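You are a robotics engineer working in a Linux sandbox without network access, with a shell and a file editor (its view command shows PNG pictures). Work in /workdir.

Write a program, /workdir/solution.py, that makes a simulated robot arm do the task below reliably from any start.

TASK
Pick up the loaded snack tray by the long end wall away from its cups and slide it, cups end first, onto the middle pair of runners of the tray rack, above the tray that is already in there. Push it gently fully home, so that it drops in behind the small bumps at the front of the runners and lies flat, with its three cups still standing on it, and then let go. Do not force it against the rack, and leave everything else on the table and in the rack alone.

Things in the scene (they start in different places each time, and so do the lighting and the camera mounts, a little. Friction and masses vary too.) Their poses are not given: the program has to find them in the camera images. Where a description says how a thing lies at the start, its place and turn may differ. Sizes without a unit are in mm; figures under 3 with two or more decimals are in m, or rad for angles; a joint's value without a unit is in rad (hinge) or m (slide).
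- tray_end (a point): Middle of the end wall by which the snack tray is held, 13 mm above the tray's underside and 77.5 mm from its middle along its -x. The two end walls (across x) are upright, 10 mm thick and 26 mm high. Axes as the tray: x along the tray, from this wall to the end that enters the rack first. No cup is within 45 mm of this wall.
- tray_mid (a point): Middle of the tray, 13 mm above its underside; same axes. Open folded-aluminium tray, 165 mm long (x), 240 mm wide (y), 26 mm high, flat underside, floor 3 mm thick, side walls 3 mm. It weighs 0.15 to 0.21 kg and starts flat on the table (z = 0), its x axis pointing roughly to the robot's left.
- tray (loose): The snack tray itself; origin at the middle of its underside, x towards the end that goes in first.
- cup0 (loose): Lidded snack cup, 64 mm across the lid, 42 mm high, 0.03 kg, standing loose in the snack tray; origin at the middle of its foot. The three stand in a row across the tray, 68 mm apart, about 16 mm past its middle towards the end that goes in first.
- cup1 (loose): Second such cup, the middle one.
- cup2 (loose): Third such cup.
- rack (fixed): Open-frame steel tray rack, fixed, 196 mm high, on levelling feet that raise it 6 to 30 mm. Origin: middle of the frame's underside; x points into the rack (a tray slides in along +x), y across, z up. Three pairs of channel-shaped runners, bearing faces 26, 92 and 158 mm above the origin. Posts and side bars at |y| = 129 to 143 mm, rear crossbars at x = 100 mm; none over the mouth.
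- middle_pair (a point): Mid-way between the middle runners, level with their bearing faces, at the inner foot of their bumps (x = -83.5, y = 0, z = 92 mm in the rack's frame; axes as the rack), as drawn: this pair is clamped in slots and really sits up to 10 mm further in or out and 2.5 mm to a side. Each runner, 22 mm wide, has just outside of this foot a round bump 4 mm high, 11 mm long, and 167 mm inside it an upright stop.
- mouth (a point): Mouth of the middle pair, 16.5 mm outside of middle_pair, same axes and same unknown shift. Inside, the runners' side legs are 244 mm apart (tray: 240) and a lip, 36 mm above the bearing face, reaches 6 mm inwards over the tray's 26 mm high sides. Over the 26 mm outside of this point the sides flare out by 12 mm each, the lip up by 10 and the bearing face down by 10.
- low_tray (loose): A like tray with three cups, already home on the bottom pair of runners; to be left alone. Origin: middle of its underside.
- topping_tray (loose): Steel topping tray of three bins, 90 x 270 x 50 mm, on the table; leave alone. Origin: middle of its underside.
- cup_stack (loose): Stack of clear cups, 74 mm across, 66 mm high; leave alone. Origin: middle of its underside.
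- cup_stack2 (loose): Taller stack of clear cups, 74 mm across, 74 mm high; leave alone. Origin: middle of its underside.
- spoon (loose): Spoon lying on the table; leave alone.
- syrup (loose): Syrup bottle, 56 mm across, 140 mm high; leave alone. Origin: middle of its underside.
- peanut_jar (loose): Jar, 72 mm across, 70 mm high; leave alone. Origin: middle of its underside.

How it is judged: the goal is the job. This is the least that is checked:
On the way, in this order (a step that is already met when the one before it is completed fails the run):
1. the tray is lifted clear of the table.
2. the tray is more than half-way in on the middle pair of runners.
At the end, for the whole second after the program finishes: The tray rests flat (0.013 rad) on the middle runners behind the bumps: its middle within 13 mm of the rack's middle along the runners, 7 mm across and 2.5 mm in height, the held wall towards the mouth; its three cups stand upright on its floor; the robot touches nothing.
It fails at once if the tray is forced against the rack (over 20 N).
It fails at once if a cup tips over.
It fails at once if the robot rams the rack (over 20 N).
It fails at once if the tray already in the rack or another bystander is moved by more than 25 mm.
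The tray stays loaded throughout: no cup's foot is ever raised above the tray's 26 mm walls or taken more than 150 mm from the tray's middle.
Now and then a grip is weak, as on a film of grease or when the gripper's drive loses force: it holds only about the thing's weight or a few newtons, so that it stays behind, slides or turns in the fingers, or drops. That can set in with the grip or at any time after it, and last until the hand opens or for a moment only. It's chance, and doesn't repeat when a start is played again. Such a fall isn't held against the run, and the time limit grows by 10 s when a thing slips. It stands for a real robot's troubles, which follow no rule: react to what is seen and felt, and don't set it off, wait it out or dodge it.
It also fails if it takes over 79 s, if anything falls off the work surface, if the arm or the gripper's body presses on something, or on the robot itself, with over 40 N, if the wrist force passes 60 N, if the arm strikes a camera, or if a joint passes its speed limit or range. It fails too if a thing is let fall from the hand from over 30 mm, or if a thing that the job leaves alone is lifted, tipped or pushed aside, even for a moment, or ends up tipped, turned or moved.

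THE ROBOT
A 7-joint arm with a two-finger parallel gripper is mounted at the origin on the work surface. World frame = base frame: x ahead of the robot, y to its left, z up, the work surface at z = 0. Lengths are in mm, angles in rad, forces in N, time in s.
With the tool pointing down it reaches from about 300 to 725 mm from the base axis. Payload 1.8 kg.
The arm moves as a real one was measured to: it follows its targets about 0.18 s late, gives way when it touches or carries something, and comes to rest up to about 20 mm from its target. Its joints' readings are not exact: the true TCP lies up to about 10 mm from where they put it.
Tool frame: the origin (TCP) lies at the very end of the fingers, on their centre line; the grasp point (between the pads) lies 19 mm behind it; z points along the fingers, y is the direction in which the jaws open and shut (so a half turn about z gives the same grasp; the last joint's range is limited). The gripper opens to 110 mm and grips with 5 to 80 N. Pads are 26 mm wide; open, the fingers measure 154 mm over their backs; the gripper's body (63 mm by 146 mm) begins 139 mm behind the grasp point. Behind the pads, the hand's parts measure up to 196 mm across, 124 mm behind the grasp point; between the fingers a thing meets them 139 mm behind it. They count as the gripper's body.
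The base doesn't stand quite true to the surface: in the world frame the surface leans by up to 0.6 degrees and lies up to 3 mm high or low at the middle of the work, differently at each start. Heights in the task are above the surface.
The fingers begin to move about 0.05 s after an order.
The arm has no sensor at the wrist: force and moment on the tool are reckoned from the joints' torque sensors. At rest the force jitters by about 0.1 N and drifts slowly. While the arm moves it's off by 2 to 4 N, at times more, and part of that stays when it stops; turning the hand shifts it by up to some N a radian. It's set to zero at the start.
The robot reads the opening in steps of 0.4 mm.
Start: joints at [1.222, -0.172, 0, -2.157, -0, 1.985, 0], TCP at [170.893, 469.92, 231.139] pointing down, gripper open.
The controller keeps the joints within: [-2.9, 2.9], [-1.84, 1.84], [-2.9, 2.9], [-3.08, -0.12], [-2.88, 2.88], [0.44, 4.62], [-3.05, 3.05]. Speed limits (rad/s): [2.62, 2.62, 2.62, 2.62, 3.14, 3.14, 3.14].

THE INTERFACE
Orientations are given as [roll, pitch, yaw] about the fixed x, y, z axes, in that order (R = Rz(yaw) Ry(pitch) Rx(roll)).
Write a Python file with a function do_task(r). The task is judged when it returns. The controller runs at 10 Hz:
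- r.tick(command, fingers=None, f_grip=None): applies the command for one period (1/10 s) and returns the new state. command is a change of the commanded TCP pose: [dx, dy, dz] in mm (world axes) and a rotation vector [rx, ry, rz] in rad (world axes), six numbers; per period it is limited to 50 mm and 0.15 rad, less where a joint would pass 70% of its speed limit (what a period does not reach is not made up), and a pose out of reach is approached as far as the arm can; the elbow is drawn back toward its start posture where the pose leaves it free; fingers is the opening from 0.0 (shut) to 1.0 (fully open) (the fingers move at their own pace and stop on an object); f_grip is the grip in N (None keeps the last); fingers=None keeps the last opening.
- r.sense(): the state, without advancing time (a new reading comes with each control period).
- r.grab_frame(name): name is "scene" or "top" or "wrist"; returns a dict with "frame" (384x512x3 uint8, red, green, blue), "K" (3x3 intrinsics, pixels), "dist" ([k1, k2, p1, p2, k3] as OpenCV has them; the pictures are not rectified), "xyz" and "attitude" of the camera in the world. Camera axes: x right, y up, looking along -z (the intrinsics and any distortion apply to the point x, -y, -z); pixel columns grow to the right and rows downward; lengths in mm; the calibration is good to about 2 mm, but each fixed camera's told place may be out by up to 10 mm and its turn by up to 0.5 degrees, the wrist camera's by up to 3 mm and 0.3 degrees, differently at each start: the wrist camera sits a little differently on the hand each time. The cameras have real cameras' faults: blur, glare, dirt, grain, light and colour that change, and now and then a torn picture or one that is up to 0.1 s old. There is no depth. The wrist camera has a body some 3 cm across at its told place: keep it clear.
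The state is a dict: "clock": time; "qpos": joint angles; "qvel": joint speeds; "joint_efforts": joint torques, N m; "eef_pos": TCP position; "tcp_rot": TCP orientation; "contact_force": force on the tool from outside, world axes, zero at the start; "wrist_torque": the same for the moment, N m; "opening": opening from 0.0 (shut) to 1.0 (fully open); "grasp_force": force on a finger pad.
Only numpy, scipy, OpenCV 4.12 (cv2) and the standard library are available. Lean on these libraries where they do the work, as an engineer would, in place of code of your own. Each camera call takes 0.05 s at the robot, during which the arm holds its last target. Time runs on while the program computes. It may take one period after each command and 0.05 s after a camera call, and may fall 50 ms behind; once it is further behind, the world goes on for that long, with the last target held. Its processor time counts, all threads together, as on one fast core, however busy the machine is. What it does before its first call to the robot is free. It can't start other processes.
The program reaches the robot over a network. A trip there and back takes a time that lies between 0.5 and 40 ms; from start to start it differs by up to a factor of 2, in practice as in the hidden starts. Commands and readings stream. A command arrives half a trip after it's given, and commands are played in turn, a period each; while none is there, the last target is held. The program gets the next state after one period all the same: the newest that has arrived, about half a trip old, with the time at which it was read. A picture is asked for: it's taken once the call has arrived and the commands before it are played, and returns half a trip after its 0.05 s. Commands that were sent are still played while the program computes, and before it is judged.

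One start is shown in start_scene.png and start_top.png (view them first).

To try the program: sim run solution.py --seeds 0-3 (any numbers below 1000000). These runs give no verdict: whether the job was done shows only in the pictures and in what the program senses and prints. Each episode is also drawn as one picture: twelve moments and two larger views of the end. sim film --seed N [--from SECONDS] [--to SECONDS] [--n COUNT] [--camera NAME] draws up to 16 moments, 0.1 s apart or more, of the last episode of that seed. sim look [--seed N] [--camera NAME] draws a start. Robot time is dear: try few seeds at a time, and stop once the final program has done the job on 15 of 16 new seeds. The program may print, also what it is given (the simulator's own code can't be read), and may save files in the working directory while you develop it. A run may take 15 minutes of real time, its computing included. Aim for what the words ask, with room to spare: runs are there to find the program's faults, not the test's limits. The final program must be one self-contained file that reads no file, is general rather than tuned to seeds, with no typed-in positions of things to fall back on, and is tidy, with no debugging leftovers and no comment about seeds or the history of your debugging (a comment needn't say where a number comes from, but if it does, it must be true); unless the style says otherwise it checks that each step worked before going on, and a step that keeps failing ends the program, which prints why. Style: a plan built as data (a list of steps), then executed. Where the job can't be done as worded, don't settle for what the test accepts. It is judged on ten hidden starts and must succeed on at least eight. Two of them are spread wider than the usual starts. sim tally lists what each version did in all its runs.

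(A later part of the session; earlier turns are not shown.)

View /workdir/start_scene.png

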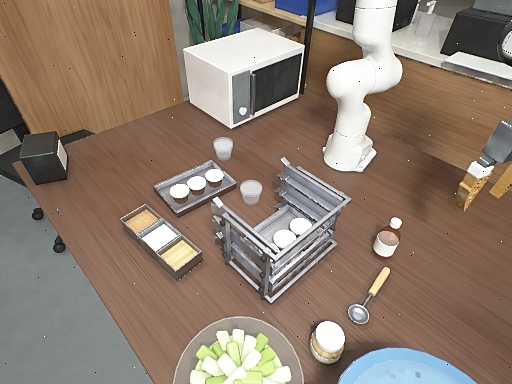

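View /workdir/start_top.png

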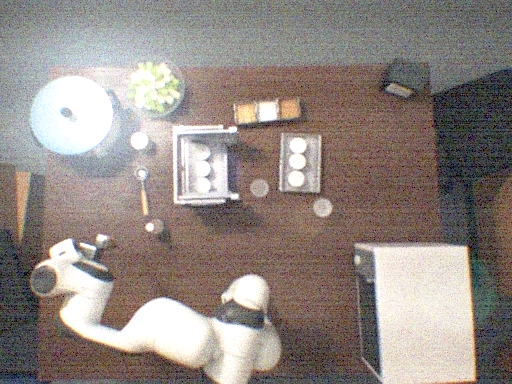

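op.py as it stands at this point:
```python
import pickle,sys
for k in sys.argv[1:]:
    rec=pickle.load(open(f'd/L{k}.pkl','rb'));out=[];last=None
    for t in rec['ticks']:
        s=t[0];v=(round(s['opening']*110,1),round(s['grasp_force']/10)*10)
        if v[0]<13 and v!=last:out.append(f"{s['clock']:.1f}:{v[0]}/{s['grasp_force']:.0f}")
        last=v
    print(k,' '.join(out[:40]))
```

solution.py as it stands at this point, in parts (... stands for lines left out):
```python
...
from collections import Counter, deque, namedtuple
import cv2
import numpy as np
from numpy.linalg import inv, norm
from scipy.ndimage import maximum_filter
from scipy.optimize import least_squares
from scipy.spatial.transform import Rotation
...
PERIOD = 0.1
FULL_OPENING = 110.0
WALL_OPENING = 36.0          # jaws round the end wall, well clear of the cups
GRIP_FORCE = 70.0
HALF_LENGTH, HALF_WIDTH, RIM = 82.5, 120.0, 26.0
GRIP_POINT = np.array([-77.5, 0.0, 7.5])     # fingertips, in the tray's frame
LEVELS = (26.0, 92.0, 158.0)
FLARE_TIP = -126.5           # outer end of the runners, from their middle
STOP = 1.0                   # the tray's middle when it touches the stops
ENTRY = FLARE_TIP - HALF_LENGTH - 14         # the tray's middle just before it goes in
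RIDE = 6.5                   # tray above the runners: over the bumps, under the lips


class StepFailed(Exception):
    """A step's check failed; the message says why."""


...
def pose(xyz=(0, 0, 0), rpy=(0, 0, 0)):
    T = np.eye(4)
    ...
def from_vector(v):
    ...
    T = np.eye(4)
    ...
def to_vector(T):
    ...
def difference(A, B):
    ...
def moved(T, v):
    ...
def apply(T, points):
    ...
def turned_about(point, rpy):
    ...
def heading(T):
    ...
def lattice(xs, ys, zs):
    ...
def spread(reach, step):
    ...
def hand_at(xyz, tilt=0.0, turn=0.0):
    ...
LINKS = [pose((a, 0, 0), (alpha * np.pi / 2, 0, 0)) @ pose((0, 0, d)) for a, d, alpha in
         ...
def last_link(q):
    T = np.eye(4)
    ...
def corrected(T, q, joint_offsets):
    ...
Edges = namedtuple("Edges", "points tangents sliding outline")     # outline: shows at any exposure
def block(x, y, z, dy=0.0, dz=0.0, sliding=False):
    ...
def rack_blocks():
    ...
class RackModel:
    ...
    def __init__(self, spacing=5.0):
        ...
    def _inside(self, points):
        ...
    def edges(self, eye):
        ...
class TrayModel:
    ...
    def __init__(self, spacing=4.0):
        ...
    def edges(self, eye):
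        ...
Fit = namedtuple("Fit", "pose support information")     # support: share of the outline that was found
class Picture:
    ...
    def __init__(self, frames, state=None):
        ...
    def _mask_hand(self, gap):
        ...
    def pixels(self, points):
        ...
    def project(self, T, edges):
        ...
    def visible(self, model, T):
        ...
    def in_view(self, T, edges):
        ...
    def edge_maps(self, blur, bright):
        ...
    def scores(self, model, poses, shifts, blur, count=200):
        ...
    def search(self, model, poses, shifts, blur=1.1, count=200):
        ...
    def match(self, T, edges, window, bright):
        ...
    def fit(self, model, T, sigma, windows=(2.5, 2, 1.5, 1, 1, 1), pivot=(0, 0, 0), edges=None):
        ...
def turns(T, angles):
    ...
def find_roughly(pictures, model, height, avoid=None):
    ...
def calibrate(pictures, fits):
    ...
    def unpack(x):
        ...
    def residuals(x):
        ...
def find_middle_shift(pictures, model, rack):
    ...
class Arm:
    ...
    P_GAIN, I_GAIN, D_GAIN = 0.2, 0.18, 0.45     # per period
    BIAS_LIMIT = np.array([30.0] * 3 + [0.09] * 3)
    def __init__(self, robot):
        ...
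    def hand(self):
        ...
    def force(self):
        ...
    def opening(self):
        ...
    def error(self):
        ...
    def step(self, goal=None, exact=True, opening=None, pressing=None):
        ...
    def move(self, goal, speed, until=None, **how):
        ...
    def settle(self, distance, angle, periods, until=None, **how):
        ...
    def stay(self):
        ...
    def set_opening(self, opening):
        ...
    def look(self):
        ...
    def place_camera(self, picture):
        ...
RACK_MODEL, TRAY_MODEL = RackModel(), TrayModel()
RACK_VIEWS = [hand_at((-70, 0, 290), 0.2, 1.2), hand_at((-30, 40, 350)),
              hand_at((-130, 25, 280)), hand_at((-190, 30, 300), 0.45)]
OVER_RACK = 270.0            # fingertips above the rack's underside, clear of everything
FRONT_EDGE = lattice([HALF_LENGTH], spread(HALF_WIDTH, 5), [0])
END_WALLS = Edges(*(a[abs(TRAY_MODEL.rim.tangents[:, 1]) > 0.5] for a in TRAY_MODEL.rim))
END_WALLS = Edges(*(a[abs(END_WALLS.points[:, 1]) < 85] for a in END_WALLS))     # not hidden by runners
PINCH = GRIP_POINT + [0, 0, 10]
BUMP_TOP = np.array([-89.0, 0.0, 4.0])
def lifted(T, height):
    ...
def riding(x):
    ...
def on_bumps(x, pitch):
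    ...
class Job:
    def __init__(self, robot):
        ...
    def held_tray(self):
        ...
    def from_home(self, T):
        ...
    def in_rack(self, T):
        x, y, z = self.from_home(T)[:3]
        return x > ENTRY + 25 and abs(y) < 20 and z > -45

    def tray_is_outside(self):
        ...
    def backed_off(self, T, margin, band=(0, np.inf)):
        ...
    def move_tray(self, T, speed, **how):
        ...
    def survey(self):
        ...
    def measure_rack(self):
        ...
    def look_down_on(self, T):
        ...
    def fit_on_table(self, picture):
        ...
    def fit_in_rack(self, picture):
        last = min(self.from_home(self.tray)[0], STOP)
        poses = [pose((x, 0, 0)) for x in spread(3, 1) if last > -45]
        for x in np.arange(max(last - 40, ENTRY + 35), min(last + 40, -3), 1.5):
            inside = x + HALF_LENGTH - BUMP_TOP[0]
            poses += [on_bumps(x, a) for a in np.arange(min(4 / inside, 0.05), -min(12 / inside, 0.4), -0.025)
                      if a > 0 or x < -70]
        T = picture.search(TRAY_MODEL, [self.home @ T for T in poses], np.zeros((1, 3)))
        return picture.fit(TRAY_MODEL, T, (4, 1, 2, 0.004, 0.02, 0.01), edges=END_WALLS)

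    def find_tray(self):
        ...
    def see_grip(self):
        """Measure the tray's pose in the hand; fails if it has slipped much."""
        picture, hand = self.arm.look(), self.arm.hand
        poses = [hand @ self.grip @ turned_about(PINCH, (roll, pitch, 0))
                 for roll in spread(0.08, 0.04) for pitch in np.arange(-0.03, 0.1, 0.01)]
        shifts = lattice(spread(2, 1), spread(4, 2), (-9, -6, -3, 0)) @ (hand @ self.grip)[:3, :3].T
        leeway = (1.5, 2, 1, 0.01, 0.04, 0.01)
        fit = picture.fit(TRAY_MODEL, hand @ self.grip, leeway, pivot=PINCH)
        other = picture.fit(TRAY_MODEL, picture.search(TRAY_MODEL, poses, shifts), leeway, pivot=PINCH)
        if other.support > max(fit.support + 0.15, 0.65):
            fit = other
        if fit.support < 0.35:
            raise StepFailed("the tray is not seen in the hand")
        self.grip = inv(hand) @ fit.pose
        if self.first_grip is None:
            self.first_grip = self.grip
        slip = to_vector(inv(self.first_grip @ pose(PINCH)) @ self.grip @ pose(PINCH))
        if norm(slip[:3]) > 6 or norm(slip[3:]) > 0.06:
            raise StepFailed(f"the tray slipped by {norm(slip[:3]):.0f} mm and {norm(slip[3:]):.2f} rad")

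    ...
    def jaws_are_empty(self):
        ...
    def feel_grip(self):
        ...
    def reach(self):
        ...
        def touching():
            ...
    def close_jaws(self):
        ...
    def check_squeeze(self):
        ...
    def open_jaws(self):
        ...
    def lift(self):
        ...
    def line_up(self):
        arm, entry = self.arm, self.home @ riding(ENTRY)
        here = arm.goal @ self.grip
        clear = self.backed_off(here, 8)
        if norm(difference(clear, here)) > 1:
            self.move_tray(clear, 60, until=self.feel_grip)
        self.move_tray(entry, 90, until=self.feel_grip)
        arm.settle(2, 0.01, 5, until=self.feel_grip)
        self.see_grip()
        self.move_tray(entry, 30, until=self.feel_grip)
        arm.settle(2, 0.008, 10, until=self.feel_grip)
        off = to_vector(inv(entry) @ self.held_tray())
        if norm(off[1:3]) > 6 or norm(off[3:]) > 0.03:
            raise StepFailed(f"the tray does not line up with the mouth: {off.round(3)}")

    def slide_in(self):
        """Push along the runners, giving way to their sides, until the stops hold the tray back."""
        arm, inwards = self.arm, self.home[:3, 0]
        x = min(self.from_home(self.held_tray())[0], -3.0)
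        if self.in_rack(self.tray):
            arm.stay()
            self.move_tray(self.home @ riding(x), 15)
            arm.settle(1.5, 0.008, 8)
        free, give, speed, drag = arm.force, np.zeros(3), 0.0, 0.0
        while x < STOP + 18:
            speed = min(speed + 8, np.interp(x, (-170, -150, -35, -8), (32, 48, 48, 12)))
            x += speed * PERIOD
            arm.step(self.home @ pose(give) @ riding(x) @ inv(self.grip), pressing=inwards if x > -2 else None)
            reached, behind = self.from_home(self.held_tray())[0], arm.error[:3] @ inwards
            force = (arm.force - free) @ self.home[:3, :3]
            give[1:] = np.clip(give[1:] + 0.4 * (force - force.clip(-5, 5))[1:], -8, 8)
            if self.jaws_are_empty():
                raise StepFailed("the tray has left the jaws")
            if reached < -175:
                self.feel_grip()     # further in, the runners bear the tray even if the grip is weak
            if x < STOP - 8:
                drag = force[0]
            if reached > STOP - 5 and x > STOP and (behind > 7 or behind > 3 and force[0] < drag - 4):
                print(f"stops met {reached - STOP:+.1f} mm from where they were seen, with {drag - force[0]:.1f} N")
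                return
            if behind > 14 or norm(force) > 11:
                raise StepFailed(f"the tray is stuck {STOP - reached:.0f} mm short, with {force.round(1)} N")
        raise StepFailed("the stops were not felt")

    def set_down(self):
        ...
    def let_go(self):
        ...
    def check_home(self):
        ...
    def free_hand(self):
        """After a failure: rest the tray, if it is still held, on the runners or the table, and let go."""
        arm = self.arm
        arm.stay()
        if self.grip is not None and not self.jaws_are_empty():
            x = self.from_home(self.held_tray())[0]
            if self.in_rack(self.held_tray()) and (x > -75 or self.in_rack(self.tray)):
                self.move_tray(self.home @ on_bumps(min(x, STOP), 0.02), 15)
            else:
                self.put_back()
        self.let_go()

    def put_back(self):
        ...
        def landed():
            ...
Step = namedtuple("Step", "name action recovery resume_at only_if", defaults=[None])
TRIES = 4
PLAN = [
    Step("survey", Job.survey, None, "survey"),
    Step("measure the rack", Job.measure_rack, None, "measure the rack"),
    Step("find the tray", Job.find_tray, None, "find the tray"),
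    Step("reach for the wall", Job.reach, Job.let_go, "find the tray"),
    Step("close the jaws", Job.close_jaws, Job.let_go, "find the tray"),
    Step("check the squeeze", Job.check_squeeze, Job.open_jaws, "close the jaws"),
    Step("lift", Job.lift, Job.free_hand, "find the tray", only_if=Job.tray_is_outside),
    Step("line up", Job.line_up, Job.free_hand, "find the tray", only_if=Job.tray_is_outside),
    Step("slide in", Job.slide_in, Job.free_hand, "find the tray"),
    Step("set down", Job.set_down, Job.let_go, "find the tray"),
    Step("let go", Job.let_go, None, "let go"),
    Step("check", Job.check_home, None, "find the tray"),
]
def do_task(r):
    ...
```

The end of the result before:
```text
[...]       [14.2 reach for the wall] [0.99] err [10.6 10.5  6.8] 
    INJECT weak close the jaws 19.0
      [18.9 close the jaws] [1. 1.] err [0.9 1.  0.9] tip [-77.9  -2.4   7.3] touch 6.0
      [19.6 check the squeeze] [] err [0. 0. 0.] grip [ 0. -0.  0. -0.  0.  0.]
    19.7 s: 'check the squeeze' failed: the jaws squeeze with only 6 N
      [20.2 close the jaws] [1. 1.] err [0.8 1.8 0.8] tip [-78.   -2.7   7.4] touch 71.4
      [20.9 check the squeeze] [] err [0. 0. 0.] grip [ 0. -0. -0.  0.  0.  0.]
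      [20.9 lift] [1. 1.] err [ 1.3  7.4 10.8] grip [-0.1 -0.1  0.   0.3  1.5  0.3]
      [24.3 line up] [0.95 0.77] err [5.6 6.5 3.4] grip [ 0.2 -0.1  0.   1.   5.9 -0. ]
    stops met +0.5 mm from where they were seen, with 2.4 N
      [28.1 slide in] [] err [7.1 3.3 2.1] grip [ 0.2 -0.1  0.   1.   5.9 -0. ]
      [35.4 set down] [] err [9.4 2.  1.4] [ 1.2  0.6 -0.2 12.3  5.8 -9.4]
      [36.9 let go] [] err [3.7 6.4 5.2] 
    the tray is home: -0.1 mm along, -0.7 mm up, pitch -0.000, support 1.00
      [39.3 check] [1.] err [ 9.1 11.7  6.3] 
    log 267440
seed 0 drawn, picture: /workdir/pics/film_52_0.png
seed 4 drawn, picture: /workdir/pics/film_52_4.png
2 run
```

```bash
cd /workdir; python3 op.py 278800; python3 - <<'E'
s=open('solution.py').read()
def R(a,b):
    global s
    assert a in s,a
    s=s.replace(a,b)
R("ENTRY = FLARE_TIP - HALF_LENGTH - 14         # the tray's middle just before it goes in\n","MOUTH = -100 - HALF_LENGTH   # the tray's middle when its front is at the mouth\nENTRY = MOUTH - 62           # where sliding starts, so that the arm runs evenly by the flares\n")
R("x > ENTRY + 25","x > MOUTH - 15");R("ENTRY + 35","MOUTH - 5");R("reached < -175","reached < MOUTH + 8")
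R("(-170, -150, -35, -8)","(MOUTH, MOUTH + 30, -35, -8)")
R("x > -75 or","x > BUMP_TOP[0] + 4 or")
R("norm(slip[3:]) > 0.06","norm(slip[3:]) > 0.09")
R("self.move_tray(entry, 30, until=self.feel_grip)\n        arm.settle(2, 0.008, 10,","self.move_tray(entry, 30, until=self.feel_grip)\n        arm.settle(3, 0.01, 10,")
open('solution.py','w').write(s)
E
sed -n '1,40p;355,800p' solution.py; awk 'length>118' solution.py
```

```text
278800 19.4:7.4/71 31.1:10.5/0 32.0:5.3/70 38.7:5.6/70 39.0:8.8/2 48.5:7.4/71 50.0:9.1/11 50.0:8.8/10 50.1:8.4/10 50.2:7.4/10 50.4:6.7/10 50.5:7.0/10 50.5:7.7/10 50.6:8.4/10 50.8:8.8/10 50.9:9.1/10 51.0:11.9/0 60.8:7.0/52 60.9:6.0/70 77.5:9.1/7
"""Slide the loaded snack tray onto the middle runners of the tray rack.

The fixed cameras find the rack and the tray roughly. Edge models of both are then
fitted to wrist pictures; the rack's pictures also calibrate the joint offsets and the
camera's mount. The job itself is the list PLAN at the end of the file.
Lengths are in mm, angles in rad, forces in N; a pose is a 4x4 matrix.
"""
from collections import Counter, deque, namedtuple

import cv2
import numpy as np
from numpy.linalg import inv, norm
from scipy.ndimage import maximum_filter
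from scipy.optimize import least_squares
from scipy.spatial.transform import Rotation

cv2.setNumThreads(1)

PERIOD = 0.1
FULL_OPENING = 110.0
WALL_OPENING = 36.0          # jaws round the end wall, well clear of the cups
GRIP_FORCE = 70.0
HALF_LENGTH, HALF_WIDTH, RIM = 82.5, 120.0, 26.0
GRIP_POINT = np.array([-77.5, 0.0, 7.5])     # fingertips, in the tray's frame
LEVELS = (26.0, 92.0, 158.0)
FLARE_TIP = -126.5           # outer end of the runners, from their middle
STOP = 1.0                   # the tray's middle when it touches the stops
MOUTH = -100 - HALF_LENGTH   # the tray's middle when its front is at the mouth
ENTRY = MOUTH - 62           # where sliding starts, so that the arm runs evenly by the flares
RIDE = 6.5                   # tray above the runners: over the bumps, under the lips


class StepFailed(Exception):
    """A step's check failed; the message says why."""


# ---------------------------------------------------------------- geometry

def pose(xyz=(0, 0, 0), rpy=(0, 0, 0)):
    T = np.eye(4)
    xs, ys = np.arange(320, 750, 8.0), spread(520, 8.0)
    centre = np.array([xs.mean(), 0, height])
    places = lattice(xs, ys, [height])
    poses = turns(pose(centre, (0, 0, np.pi / 2)), spread(0.84, 0.07))
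    total = 0
    for picture in pictures:
        s = picture.scores(model, poses, places - centre, 1.15).reshape(len(poses), len(xs), len(ys))
        total = total + (maximum_filter(s, (1, 3, 3)) + 0.05 * s) / s.std()
    total = total.reshape(len(poses), -1) / len(pictures)
    if avoid is not None:
        total[:, norm(places[:, :2] - avoid[:2, 3], axis=1) < 180] = 0
    i, j = np.unravel_index(total.argmax(), total.shape)
    return pose(places[j] - centre) @ poses[i], total[i, j]


def calibrate(pictures, fits):
    """Joint offsets, camera mount and rack pose that best agree with all the rack's fits."""
    sigma = np.r_[0.003, 0.005, 0.005, 0.008, 0.01, 0.008, 0.025, [1.5] * 3, [0.003] * 3]
    roots = [np.linalg.cholesky(f.information + 1e-6 * np.eye(6)).T for f in fits]
    to_rack = [inv(f.pose) @ p.camera for p, f in zip(pictures, fits)]

    def unpack(x):
        return x[:7], from_vector(x[7:13]), fits[-1].pose @ from_vector(x[13:])

    def residuals(x):
        offsets, mount, rack = unpack(x)
        out = [x[:13] / sigma, rack[:2, 2] / 0.006]
        for p, seen, root in zip(pictures, to_rack, roots):
            out.append(root @ to_vector(seen @ inv(corrected(p.told, p.q, offsets) @ mount) @ rack))
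        return np.concatenate(out)

    result = least_squares(residuals, np.zeros(19), x_scale=np.r_[sigma, [3] * 3, [0.005] * 3],
                           loss="soft_l1", f_scale=2.0, max_nfev=12, ftol=1e-3)
    return *unpack(result.x), result.cost


def find_middle_shift(pictures, model, rack):
    """How far the middle pair sits from where it is drawn: along the runners, then across."""
    shift = model.shift.copy()
    seen = [p.visible(model, rack) for p in pictures]
    for axis, reach in ((0, 12.0), (1, 3.0)):
        trials, total = spread(reach, 0.5), 0
        for p, edges in zip(pictures, seen):
            keep = edges.sliding & (abs(edges.tangents[:, axis]) < 0.5)
            edges = p.in_view(rack, Edges(*(a[keep] for a in edges)))
            row = []
            for value in trials:
                shift[axis] = value
                error, strength = p.match(rack @ pose(shift - model.shift), edges, 1.0, False)
                row.append((strength * np.exp(-error ** 2)).sum())
            total = total + np.array(row)
        shift[axis] = trials[total.argmax()]
    return shift


# ---------------------------------------------------------------- the arm

class Arm:
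    """Follows goal poses; a PID loop takes out what friction and load leave undone."""
    P_GAIN, I_GAIN, D_GAIN = 0.2, 0.18, 0.45     # per period
    BIAS_LIMIT = np.array([30.0] * 3 + [0.09] * 3)

    def __init__(self, robot):
        self.robot = robot
        self.state = robot.sense()
        self.joint_offsets, self.mount = np.zeros(7), np.eye(4)
        self.goal = self.sent = self.hand
        self.bias, self.last_error = np.zeros(6), np.zeros(6)
        self.recent_goals = deque([self.goal] * 3, maxlen=3)     # the arm runs two periods late
        self.recent_states = deque([self.state] * 3, maxlen=3)

    @property
    def hand(self):
        s = self.state
        return corrected(pose(s["eef_pos"], s["tcp_rot"]), s["qpos"], self.joint_offsets)

    @property
    def force(self):
        return np.mean([s["contact_force"] for s in self.recent_states], 0)

    @property
    def opening(self):
        return self.state["opening"] * FULL_OPENING

    @property
    def error(self):
        return difference(self.recent_goals[0], self.hand)

    def step(self, goal=None, exact=True, opening=None, pressing=None):
        """One period. The integrator leaves out the world direction named by pressing."""
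        error, trim = self.error, 0.0
        change, self.last_error = error - self.last_error, error
        if exact:
            trim = np.clip(self.P_GAIN * error + self.D_GAIN * change, -self.BIAS_LIMIT / 4, self.BIAS_LIMIT / 4)
            if pressing is not None:
                error = error - np.r_[pressing, 0, 0, 0] * max(error[:3] @ pressing, 0)
            self.bias = np.clip(self.bias + self.I_GAIN * error, -self.BIAS_LIMIT, self.BIAS_LIMIT)
        self.goal = self.goal if goal is None else goal
        target = moved(self.goal, self.bias + trim)
        self.state = self.robot.tick(difference(target, self.sent), f_grip=GRIP_FORCE,
                                     fingers=None if opening is None else opening / FULL_OPENING)
        self.sent = target
        self.recent_goals.append(self.goal)
        self.recent_states.append(self.state)

    def move(self, goal, speed, until=None, **how):
        """Eased straight move at an average speed; true if until() stopped it."""
        start, change = self.goal, difference(goal, self.goal)
        n = int(max(norm(change[:3]) / speed, norm(change[3:]) * 320 / max(speed, 30)) / PERIOD) + 3
        for t in np.arange(1, n + 1) / n:
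            self.step(moved(start, change * t * t * (3 - 2 * t)), **how)
            if until and until():
                return True
        return False

    def settle(self, distance, angle, periods, until=None, **how):
        """Work the error down for at most the periods; true if until() stopped it."""
        for i in range(periods):
            self.step(**how)
            if until and until():
                return True
            if i >= 1 and norm(self.error[:3]) < distance and norm(self.error[3:]) < angle:
                break
        return False

    def stay(self):
        """Give up the rest of a move: the goal becomes the place the hand has reached."""
        self.goal, self.last_error = self.hand, np.zeros(6)
        self.recent_goals.extend([self.goal] * 3)

    def set_opening(self, opening):
        for i in range(12):
            before = self.opening
            self.step(exact=False, opening=opening)
            if i >= 3 and abs(self.opening - before) < 0.5:
                break

    def look(self):
        """A wrist picture, taken once the hand is at rest."""
        for _ in range(8):
            before = self.hand
            self.step(exact=False)
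            change = difference(self.hand, before)
            if norm(change[:3]) < 0.5 and norm(change[3:]) < 0.002:
                break
        frames = [self.robot.grab_frame("wrist") for _ in range(3)]
        self.state = self.robot.sense()
        picture = Picture(frames, self.state)
        self.place_camera(picture)
        return picture

    def place_camera(self, picture):
        picture.camera = corrected(picture.told, picture.q, self.joint_offsets) @ self.mount


# ---------------------------------------------------------------- the steps

RACK_MODEL, TRAY_MODEL = RackModel(), TrayModel()
RACK_VIEWS = [hand_at((-70, 0, 290), 0.2, 1.2), hand_at((-30, 40, 350)),
              hand_at((-130, 25, 280)), hand_at((-190, 30, 300), 0.45)]
OVER_RACK = 270.0            # fingertips above the rack's underside, clear of everything
FRONT_EDGE = lattice([HALF_LENGTH], spread(HALF_WIDTH, 5), [0])
END_WALLS = Edges(*(a[abs(TRAY_MODEL.rim.tangents[:, 1]) > 0.5] for a in TRAY_MODEL.rim))
END_WALLS = Edges(*(a[abs(END_WALLS.points[:, 1]) < 85] for a in END_WALLS))     # not hidden by runners
PINCH = GRIP_POINT + [0, 0, 10]
BUMP_TOP = np.array([-89.0, 0.0, 4.0])


def lifted(T, height):
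    return pose((0, 0, height)) @ T


def riding(x):
    """The tray on its way in: level over the bumps, later nose down so that it meets the stops."""
    late = np.interp(x, (-120, -30), (0, 1))
    return pose((x, 0, RIDE - 1.7 * late), (0, 0.01 * late, 0))


def on_bumps(x, pitch):
    """The tray left lying across the bumps."""
    return pose(BUMP_TOP, (0, pitch, 0)) @ pose((x - BUMP_TOP[0], 0, 0))


class Job:
    def __init__(self, robot):
        self.robot, self.arm = robot, Arm(robot)
        self.rack = self.tray = None         # poses in the world; the tray's when it was last not held
        self.home = None                     # the tray's pose when centred on the middle runners
        self.grip = self.first_grip = None   # the tray's pose in the hand: now, and as the jaws closed

    # -- where things are

    def held_tray(self):
        return self.arm.hand @ self.grip

    def from_home(self, T):
        return to_vector(inv(self.home) @ T)

    def in_rack(self, T):
        x, y, z = self.from_home(T)[:3]
        return x > MOUTH - 15 and abs(y) < 20 and z > -45

    def tray_is_outside(self):
        return not self.in_rack(self.tray)

    def backed_off(self, T, margin, band=(0, np.inf)):
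        """Tray pose T, drawn back until its front edge clears the runners' ends within a band of |y|."""
        x, y, _ = apply(inv(self.rack) @ T, FRONT_EDGE).T
        x = x[(abs(y) >= band[0]) & (abs(y) <= band[1])]
        excess = (x - FLARE_TIP - min(RACK_MODEL.shift[0], 0) + margin).max(initial=0)
        return pose(-excess * self.rack[:3, 0]) @ T

    def move_tray(self, T, speed, **how):
        return self.arm.move(T @ inv(self.grip), speed, **how)

    # -- seeing

    def survey(self):
        pictures = [Picture([self.robot.grab_frame(name) for _ in range(3)]) for name in ("top", "scene")]
        self.rack, rack_score = find_roughly(pictures, RACK_MODEL, 18.0)
        self.tray, tray_score = find_roughly(pictures, TRAY_MODEL, 0.0, avoid=self.rack)
        if min(rack_score, tray_score) < 5:
            raise StepFailed("the fixed cameras do not show both the rack and the tray")

    def measure_rack(self):
        arm, pictures, fits = self.arm, [], []
        leeway = (30, 30, 30, 0.03, 0.03, 0.1)
        if arm.goal[2, 3] < OVER_RACK:
            towards = difference(self.rack @ RACK_VIEWS[0], arm.goal) * 0.15
            towards[2] = OVER_RACK + 40 - arm.goal[2, 3]
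            arm.move(moved(arm.goal, towards), 220, exact=False, opening=FULL_OPENING)
        for view in RACK_VIEWS:
            arm.move(self.rack @ view, 260, exact=False)
            pictures.append(arm.look())
        start = pictures[1].search(RACK_MODEL, turns(self.rack, spread(0.1, 0.02)),
                                   lattice(spread(30, 3), spread(30, 3), spread(18, 6)), 1.1, 300)
        for p in pictures:
            T = p.search(RACK_MODEL, turns(start, spread(0.02, 0.01)),
                         lattice(spread(10, 2), spread(10, 2), spread(12, 3)), 1.1, 300)
            edges = p.visible(RACK_MODEL, T)
            fits.append(p.fit(RACK_MODEL, T, leeway, edges=Edges(*(a[~edges.sliding] for a in edges))))
        for final in (False, True):
            arm.joint_offsets, arm.mount, rack, misfit = calibrate(pictures, fits)
            for p in pictures:
                arm.place_camera(p)
            RACK_MODEL.shift = find_middle_shift(pictures, RACK_MODEL, rack)
            if not final:
                fits = [p.fit(RACK_MODEL, rack, leeway, (1.5, 1, 1, 1)) for p in pictures]
        support = np.mean([f.support for f in fits])
        if support < 0.25 or misfit > 40:
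            raise StepFailed(f"the rack's pictures disagree (support {support:.2f}, misfit {misfit:.0f})")
        self.rack, self.home = rack, rack @ pose(RACK_MODEL.shift + [0, 0, LEVELS[1]])
        print(f"rack at {rack[:3, 3].round(1)}, middle pair shifted by {RACK_MODEL.shift[:2]}, "
              f"support {support:.2f}, misfit {misfit:.1f}")

    def look_down_on(self, T):
        above = pose((*T[:2, 3], self.rack[2, 3] + OVER_RACK), (0, 0, heading(T))) @ hand_at((-10, 30, 0))
        self.arm.move(above, 240, exact=False, opening=FULL_OPENING)
        return self.arm.look()

    def fit_on_table(self, picture):
        T = self.rack @ pose(rpy=(0, 0, heading(self.tray) - heading(self.rack)))    # the rack stands level
        T[:3, 3] = *self.backed_off(self.tray, 0)[:2, 3], 0
        shifts = lattice(spread(100, 5), spread(100, 5), [0])
        shifts = shifts[apply(inv(self.rack), T[:3, 3] + shifts)[:, 0] < -150]     # not the low tray
        T = picture.search(TRAY_MODEL, turns(T, spread(0.48, 0.04)), shifts, 2.0)
        T = picture.search(TRAY_MODEL, turns(T, spread(0.04, 0.01)),
                           lattice(spread(10, 2), spread(10, 2), spread(16, 4)))
        return picture.fit(TRAY_MODEL, T, (30, 30, 10, 0.004, 0.004, 0.1))

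    def fit_in_rack(self, picture):
        last = min(self.from_home(self.tray)[0], STOP)
        poses = [pose((x, 0, 0)) for x in spread(3, 1) if last > -45]
        for x in np.arange(max(last - 40, MOUTH - 5), min(last + 40, -3), 1.5):
            inside = x + HALF_LENGTH - BUMP_TOP[0]
            poses += [on_bumps(x, a) for a in np.arange(min(4 / inside, 0.05), -min(12 / inside, 0.4), -0.025)
                      if a > 0 or x < -70]
        T = picture.search(TRAY_MODEL, [self.home @ T for T in poses], np.zeros((1, 3)))
        return picture.fit(TRAY_MODEL, T, (4, 1, 2, 0.004, 0.02, 0.01), edges=END_WALLS)

    def find_tray(self):
        picture = self.look_down_on(self.tray)
        fit = self.fit_on_table(picture)
        if fit.support < 0.6:
            if not self.in_rack(self.tray):
                raise StepFailed("the tray is not seen flat on the table")
            fit = self.fit_in_rack(picture)
            if fit.support < 0.4:
                raise StepFailed("the tray is seen neither on the table nor on the runners")
        self.tray = fit.pose

    def see_grip(self):
        """Measure the tray's pose in the hand; fails if it has slipped much."""
        picture, hand = self.arm.look(), self.arm.hand
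        poses = [hand @ self.grip @ turned_about(PINCH, (roll, pitch, 0))
                 for roll in spread(0.08, 0.04) for pitch in np.arange(-0.03, 0.1, 0.01)]
        shifts = lattice(spread(2, 1), spread(4, 2), (-9, -6, -3, 0)) @ (hand @ self.grip)[:3, :3].T
        leeway = (1.5, 2, 1, 0.01, 0.04, 0.01)
        fit = picture.fit(TRAY_MODEL, hand @ self.grip, leeway, pivot=PINCH)
        other = picture.fit(TRAY_MODEL, picture.search(TRAY_MODEL, poses, shifts), leeway, pivot=PINCH)
        if other.support > max(fit.support + 0.15, 0.65):
            fit = other
        if fit.support < 0.35:
            raise StepFailed("the tray is not seen in the hand")
        self.grip = inv(hand) @ fit.pose
        if self.first_grip is None:
            self.first_grip = self.grip
        slip = to_vector(inv(self.first_grip @ pose(PINCH)) @ self.grip @ pose(PINCH))
        if norm(slip[:3]) > 6 or norm(slip[3:]) > 0.09:
            raise StepFailed(f"the tray slipped by {norm(slip[:3]):.0f} mm and {norm(slip[3:]):.2f} rad")

    # -- feeling

    def jaws_are_empty(self):
        return self.arm.opening < 4

    def feel_grip(self):
        if self.jaws_are_empty():
            raise StepFailed("the tray has left the jaws")
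        if max(s["grasp_force"] for s in self.arm.recent_states) < GRIP_FORCE / 3 or self.arm.opening > 14:
            raise StepFailed("the grip has gone weak")

    # -- acting

    def reach(self):
        arm = self.arm
        arm.move(self.tray @ hand_at(GRIP_POINT + [0, 0, 60]), 150, opening=WALL_OPENING)
        edges = END_WALLS if self.in_rack(self.tray) else None
        fit = arm.look().fit(TRAY_MODEL, self.tray, (3, 2, 2, 0.003, 0.003, 0.01), (3, 2, 1.5, 1, 1), edges=edges)
        if fit.support < 0.35:
            raise StepFailed("the tray is not where it was seen")
        self.tray = fit.pose
        free = arm.force[2]

        def touching():
            return arm.state["grasp_force"] > 1 or arm.force[2] - free > 7

        if (arm.move(self.tray @ hand_at(GRIP_POINT), 45, until=touching)
                or arm.settle(1.0, 0.005, 8, until=touching)):
            arm.stay()
            arm.step(lifted(arm.goal, 1.0), exact=False)
        miss = apply(inv(self.tray), arm.hand[:3, 3]) - GRIP_POINT
        if abs(miss[0]) > 7 or miss[2] > 7:
            raise StepFailed(f"the fingers stopped {miss.round(0)} mm off the end wall's foot")

    def close_jaws(self):
        arm = self.arm
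        arm.set_opening(0.0)
        self.grip, self.first_grip = inv(arm.hand) @ self.tray, None
        if self.tray_is_outside():       # in the rack, the runners hide too much of the rim
            self.see_grip()
            self.tray = self.held_tray()
        if not 4 < arm.opening < 14:
            raise StepFailed(f"the jaws closed to {arm.opening:.0f} mm, not on the end wall")

    def check_squeeze(self):
        force = self.arm.state["grasp_force"]
        if force < GRIP_FORCE / 2:
            raise StepFailed(f"the jaws squeeze with only {force:.0f} N")

    def open_jaws(self):
        self.grip = None
        self.arm.set_opening(WALL_OPENING)

    def lift(self):
        arm = self.arm
        arm.stay()
        clear = self.backed_off(self.tray, 8, band=(95, 145))
        if norm(difference(clear, self.tray)) > 4:
            self.move_tray(lifted(clear, 5), 30, until=self.feel_grip)
        self.move_tray(lifted(clear, 20), 25, until=self.feel_grip)
        self.see_grip()
        if apply(inv(self.tray) @ self.held_tray(), FRONT_EDGE)[:, 2].min() < 5:
            raise StepFailed("the tray has stayed on the table")
        self.move_tray(lifted(clear, self.home[2, 3] + RIDE - clear[2, 3]), 70, until=self.feel_grip)

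    def line_up(self):
        arm, entry = self.arm, self.home @ riding(ENTRY)
        here = arm.goal @ self.grip
        clear = self.backed_off(here, 8)
        if norm(difference(clear, here)) > 1:
            self.move_tray(clear, 60, until=self.feel_grip)
        self.move_tray(entry, 90, until=self.feel_grip)
        arm.settle(2, 0.01, 5, until=self.feel_grip)
        self.see_grip()
        self.move_tray(entry, 30, until=self.feel_grip)
        arm.settle(3, 0.01, 10, until=self.feel_grip)
        off = to_vector(inv(entry) @ self.held_tray())
        if norm(off[1:3]) > 6 or norm(off[3:]) > 0.03:
            raise StepFailed(f"the tray does not line up with the mouth: {off.round(3)}")

    def slide_in(self):
        """Push along the runners, giving way to their sides, until the stops hold the tray back."""
        arm, inwards = self.arm, self.home[:3, 0]
        x = min(self.from_home(self.held_tray())[0], -3.0)
        if self.in_rack(self.tray):
            arm.stay()
            self.move_tray(self.home @ riding(x), 15)
            arm.settle(1.5, 0.008, 8)
        free, give, speed, drag = arm.force, np.zeros(3), 0.0, 0.0
        while x < STOP + 18:
            speed = min(speed + 8, np.interp(x, (MOUTH, MOUTH + 30, -35, -8), (32, 48, 48, 12)))
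            x += speed * PERIOD
            arm.step(self.home @ pose(give) @ riding(x) @ inv(self.grip), pressing=inwards if x > -2 else None)
            reached, behind = self.from_home(self.held_tray())[0], arm.error[:3] @ inwards
            force = (arm.force - free) @ self.home[:3, :3]
            give[1:] = np.clip(give[1:] + 0.4 * (force - force.clip(-5, 5))[1:], -8, 8)
            if self.jaws_are_empty():
                raise StepFailed("the tray has left the jaws")
            if reached < MOUTH + 8:
                self.feel_grip()     # further in, the runners bear the tray even if the grip is weak
            if x < STOP - 8:
                drag = force[0]
            if reached > STOP - 5 and x > STOP and (behind > 7 or behind > 3 and force[0] < drag - 4):
                print(f"stops met {reached - STOP:+.1f} mm from where they were seen, with {drag - force[0]:.1f} N")
                return
            if behind > 14 or norm(force) > 11:
                raise StepFailed(f"the tray is stuck {STOP - reached:.0f} mm short, with {force.round(1)} N")
        raise StepFailed("the stops were not felt")

    def set_down(self):
        """Lower the tray behind the bumps, still leaning lightly on the stops."""
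        arm, inwards = self.arm, self.home[:3, 0]
        x, y = self.from_home(self.held_tray())[:2]
        self.move_tray(self.home @ pose((x + 9, y, -1)), 8, pressing=inwards)
        for _ in range(4):
            arm.step(pressing=inwards)
        height = self.from_home(self.held_tray())[2]
        if height > 8:
            raise StepFailed(f"the tray stays {height:.1f} mm above the runners")

    def let_go(self):
        arm = self.arm
        if self.grip is not None:
            self.tray = self.held_tray()
        arm.stay()
        self.open_jaws()
        arm.move(arm.goal @ pose((0, 0, -45)), 60)
        arm.move(lifted(arm.goal, max(self.rack[2, 3] + OVER_RACK - arm.goal[2, 3], 0)), 200, exact=False)

    def check_home(self):
        fit = self.fit_in_rack(self.look_down_on(self.home))
        if fit.support < 0.3:
            raise StepFailed("the tray is not seen on the runners")
        self.tray, off = fit.pose, self.from_home(fit.pose)
        report = f"{off[0]:+.1f} mm along, {off[2]:+.1f} mm up, pitch {off[4]:+.3f}, support {fit.support:.2f}"
```

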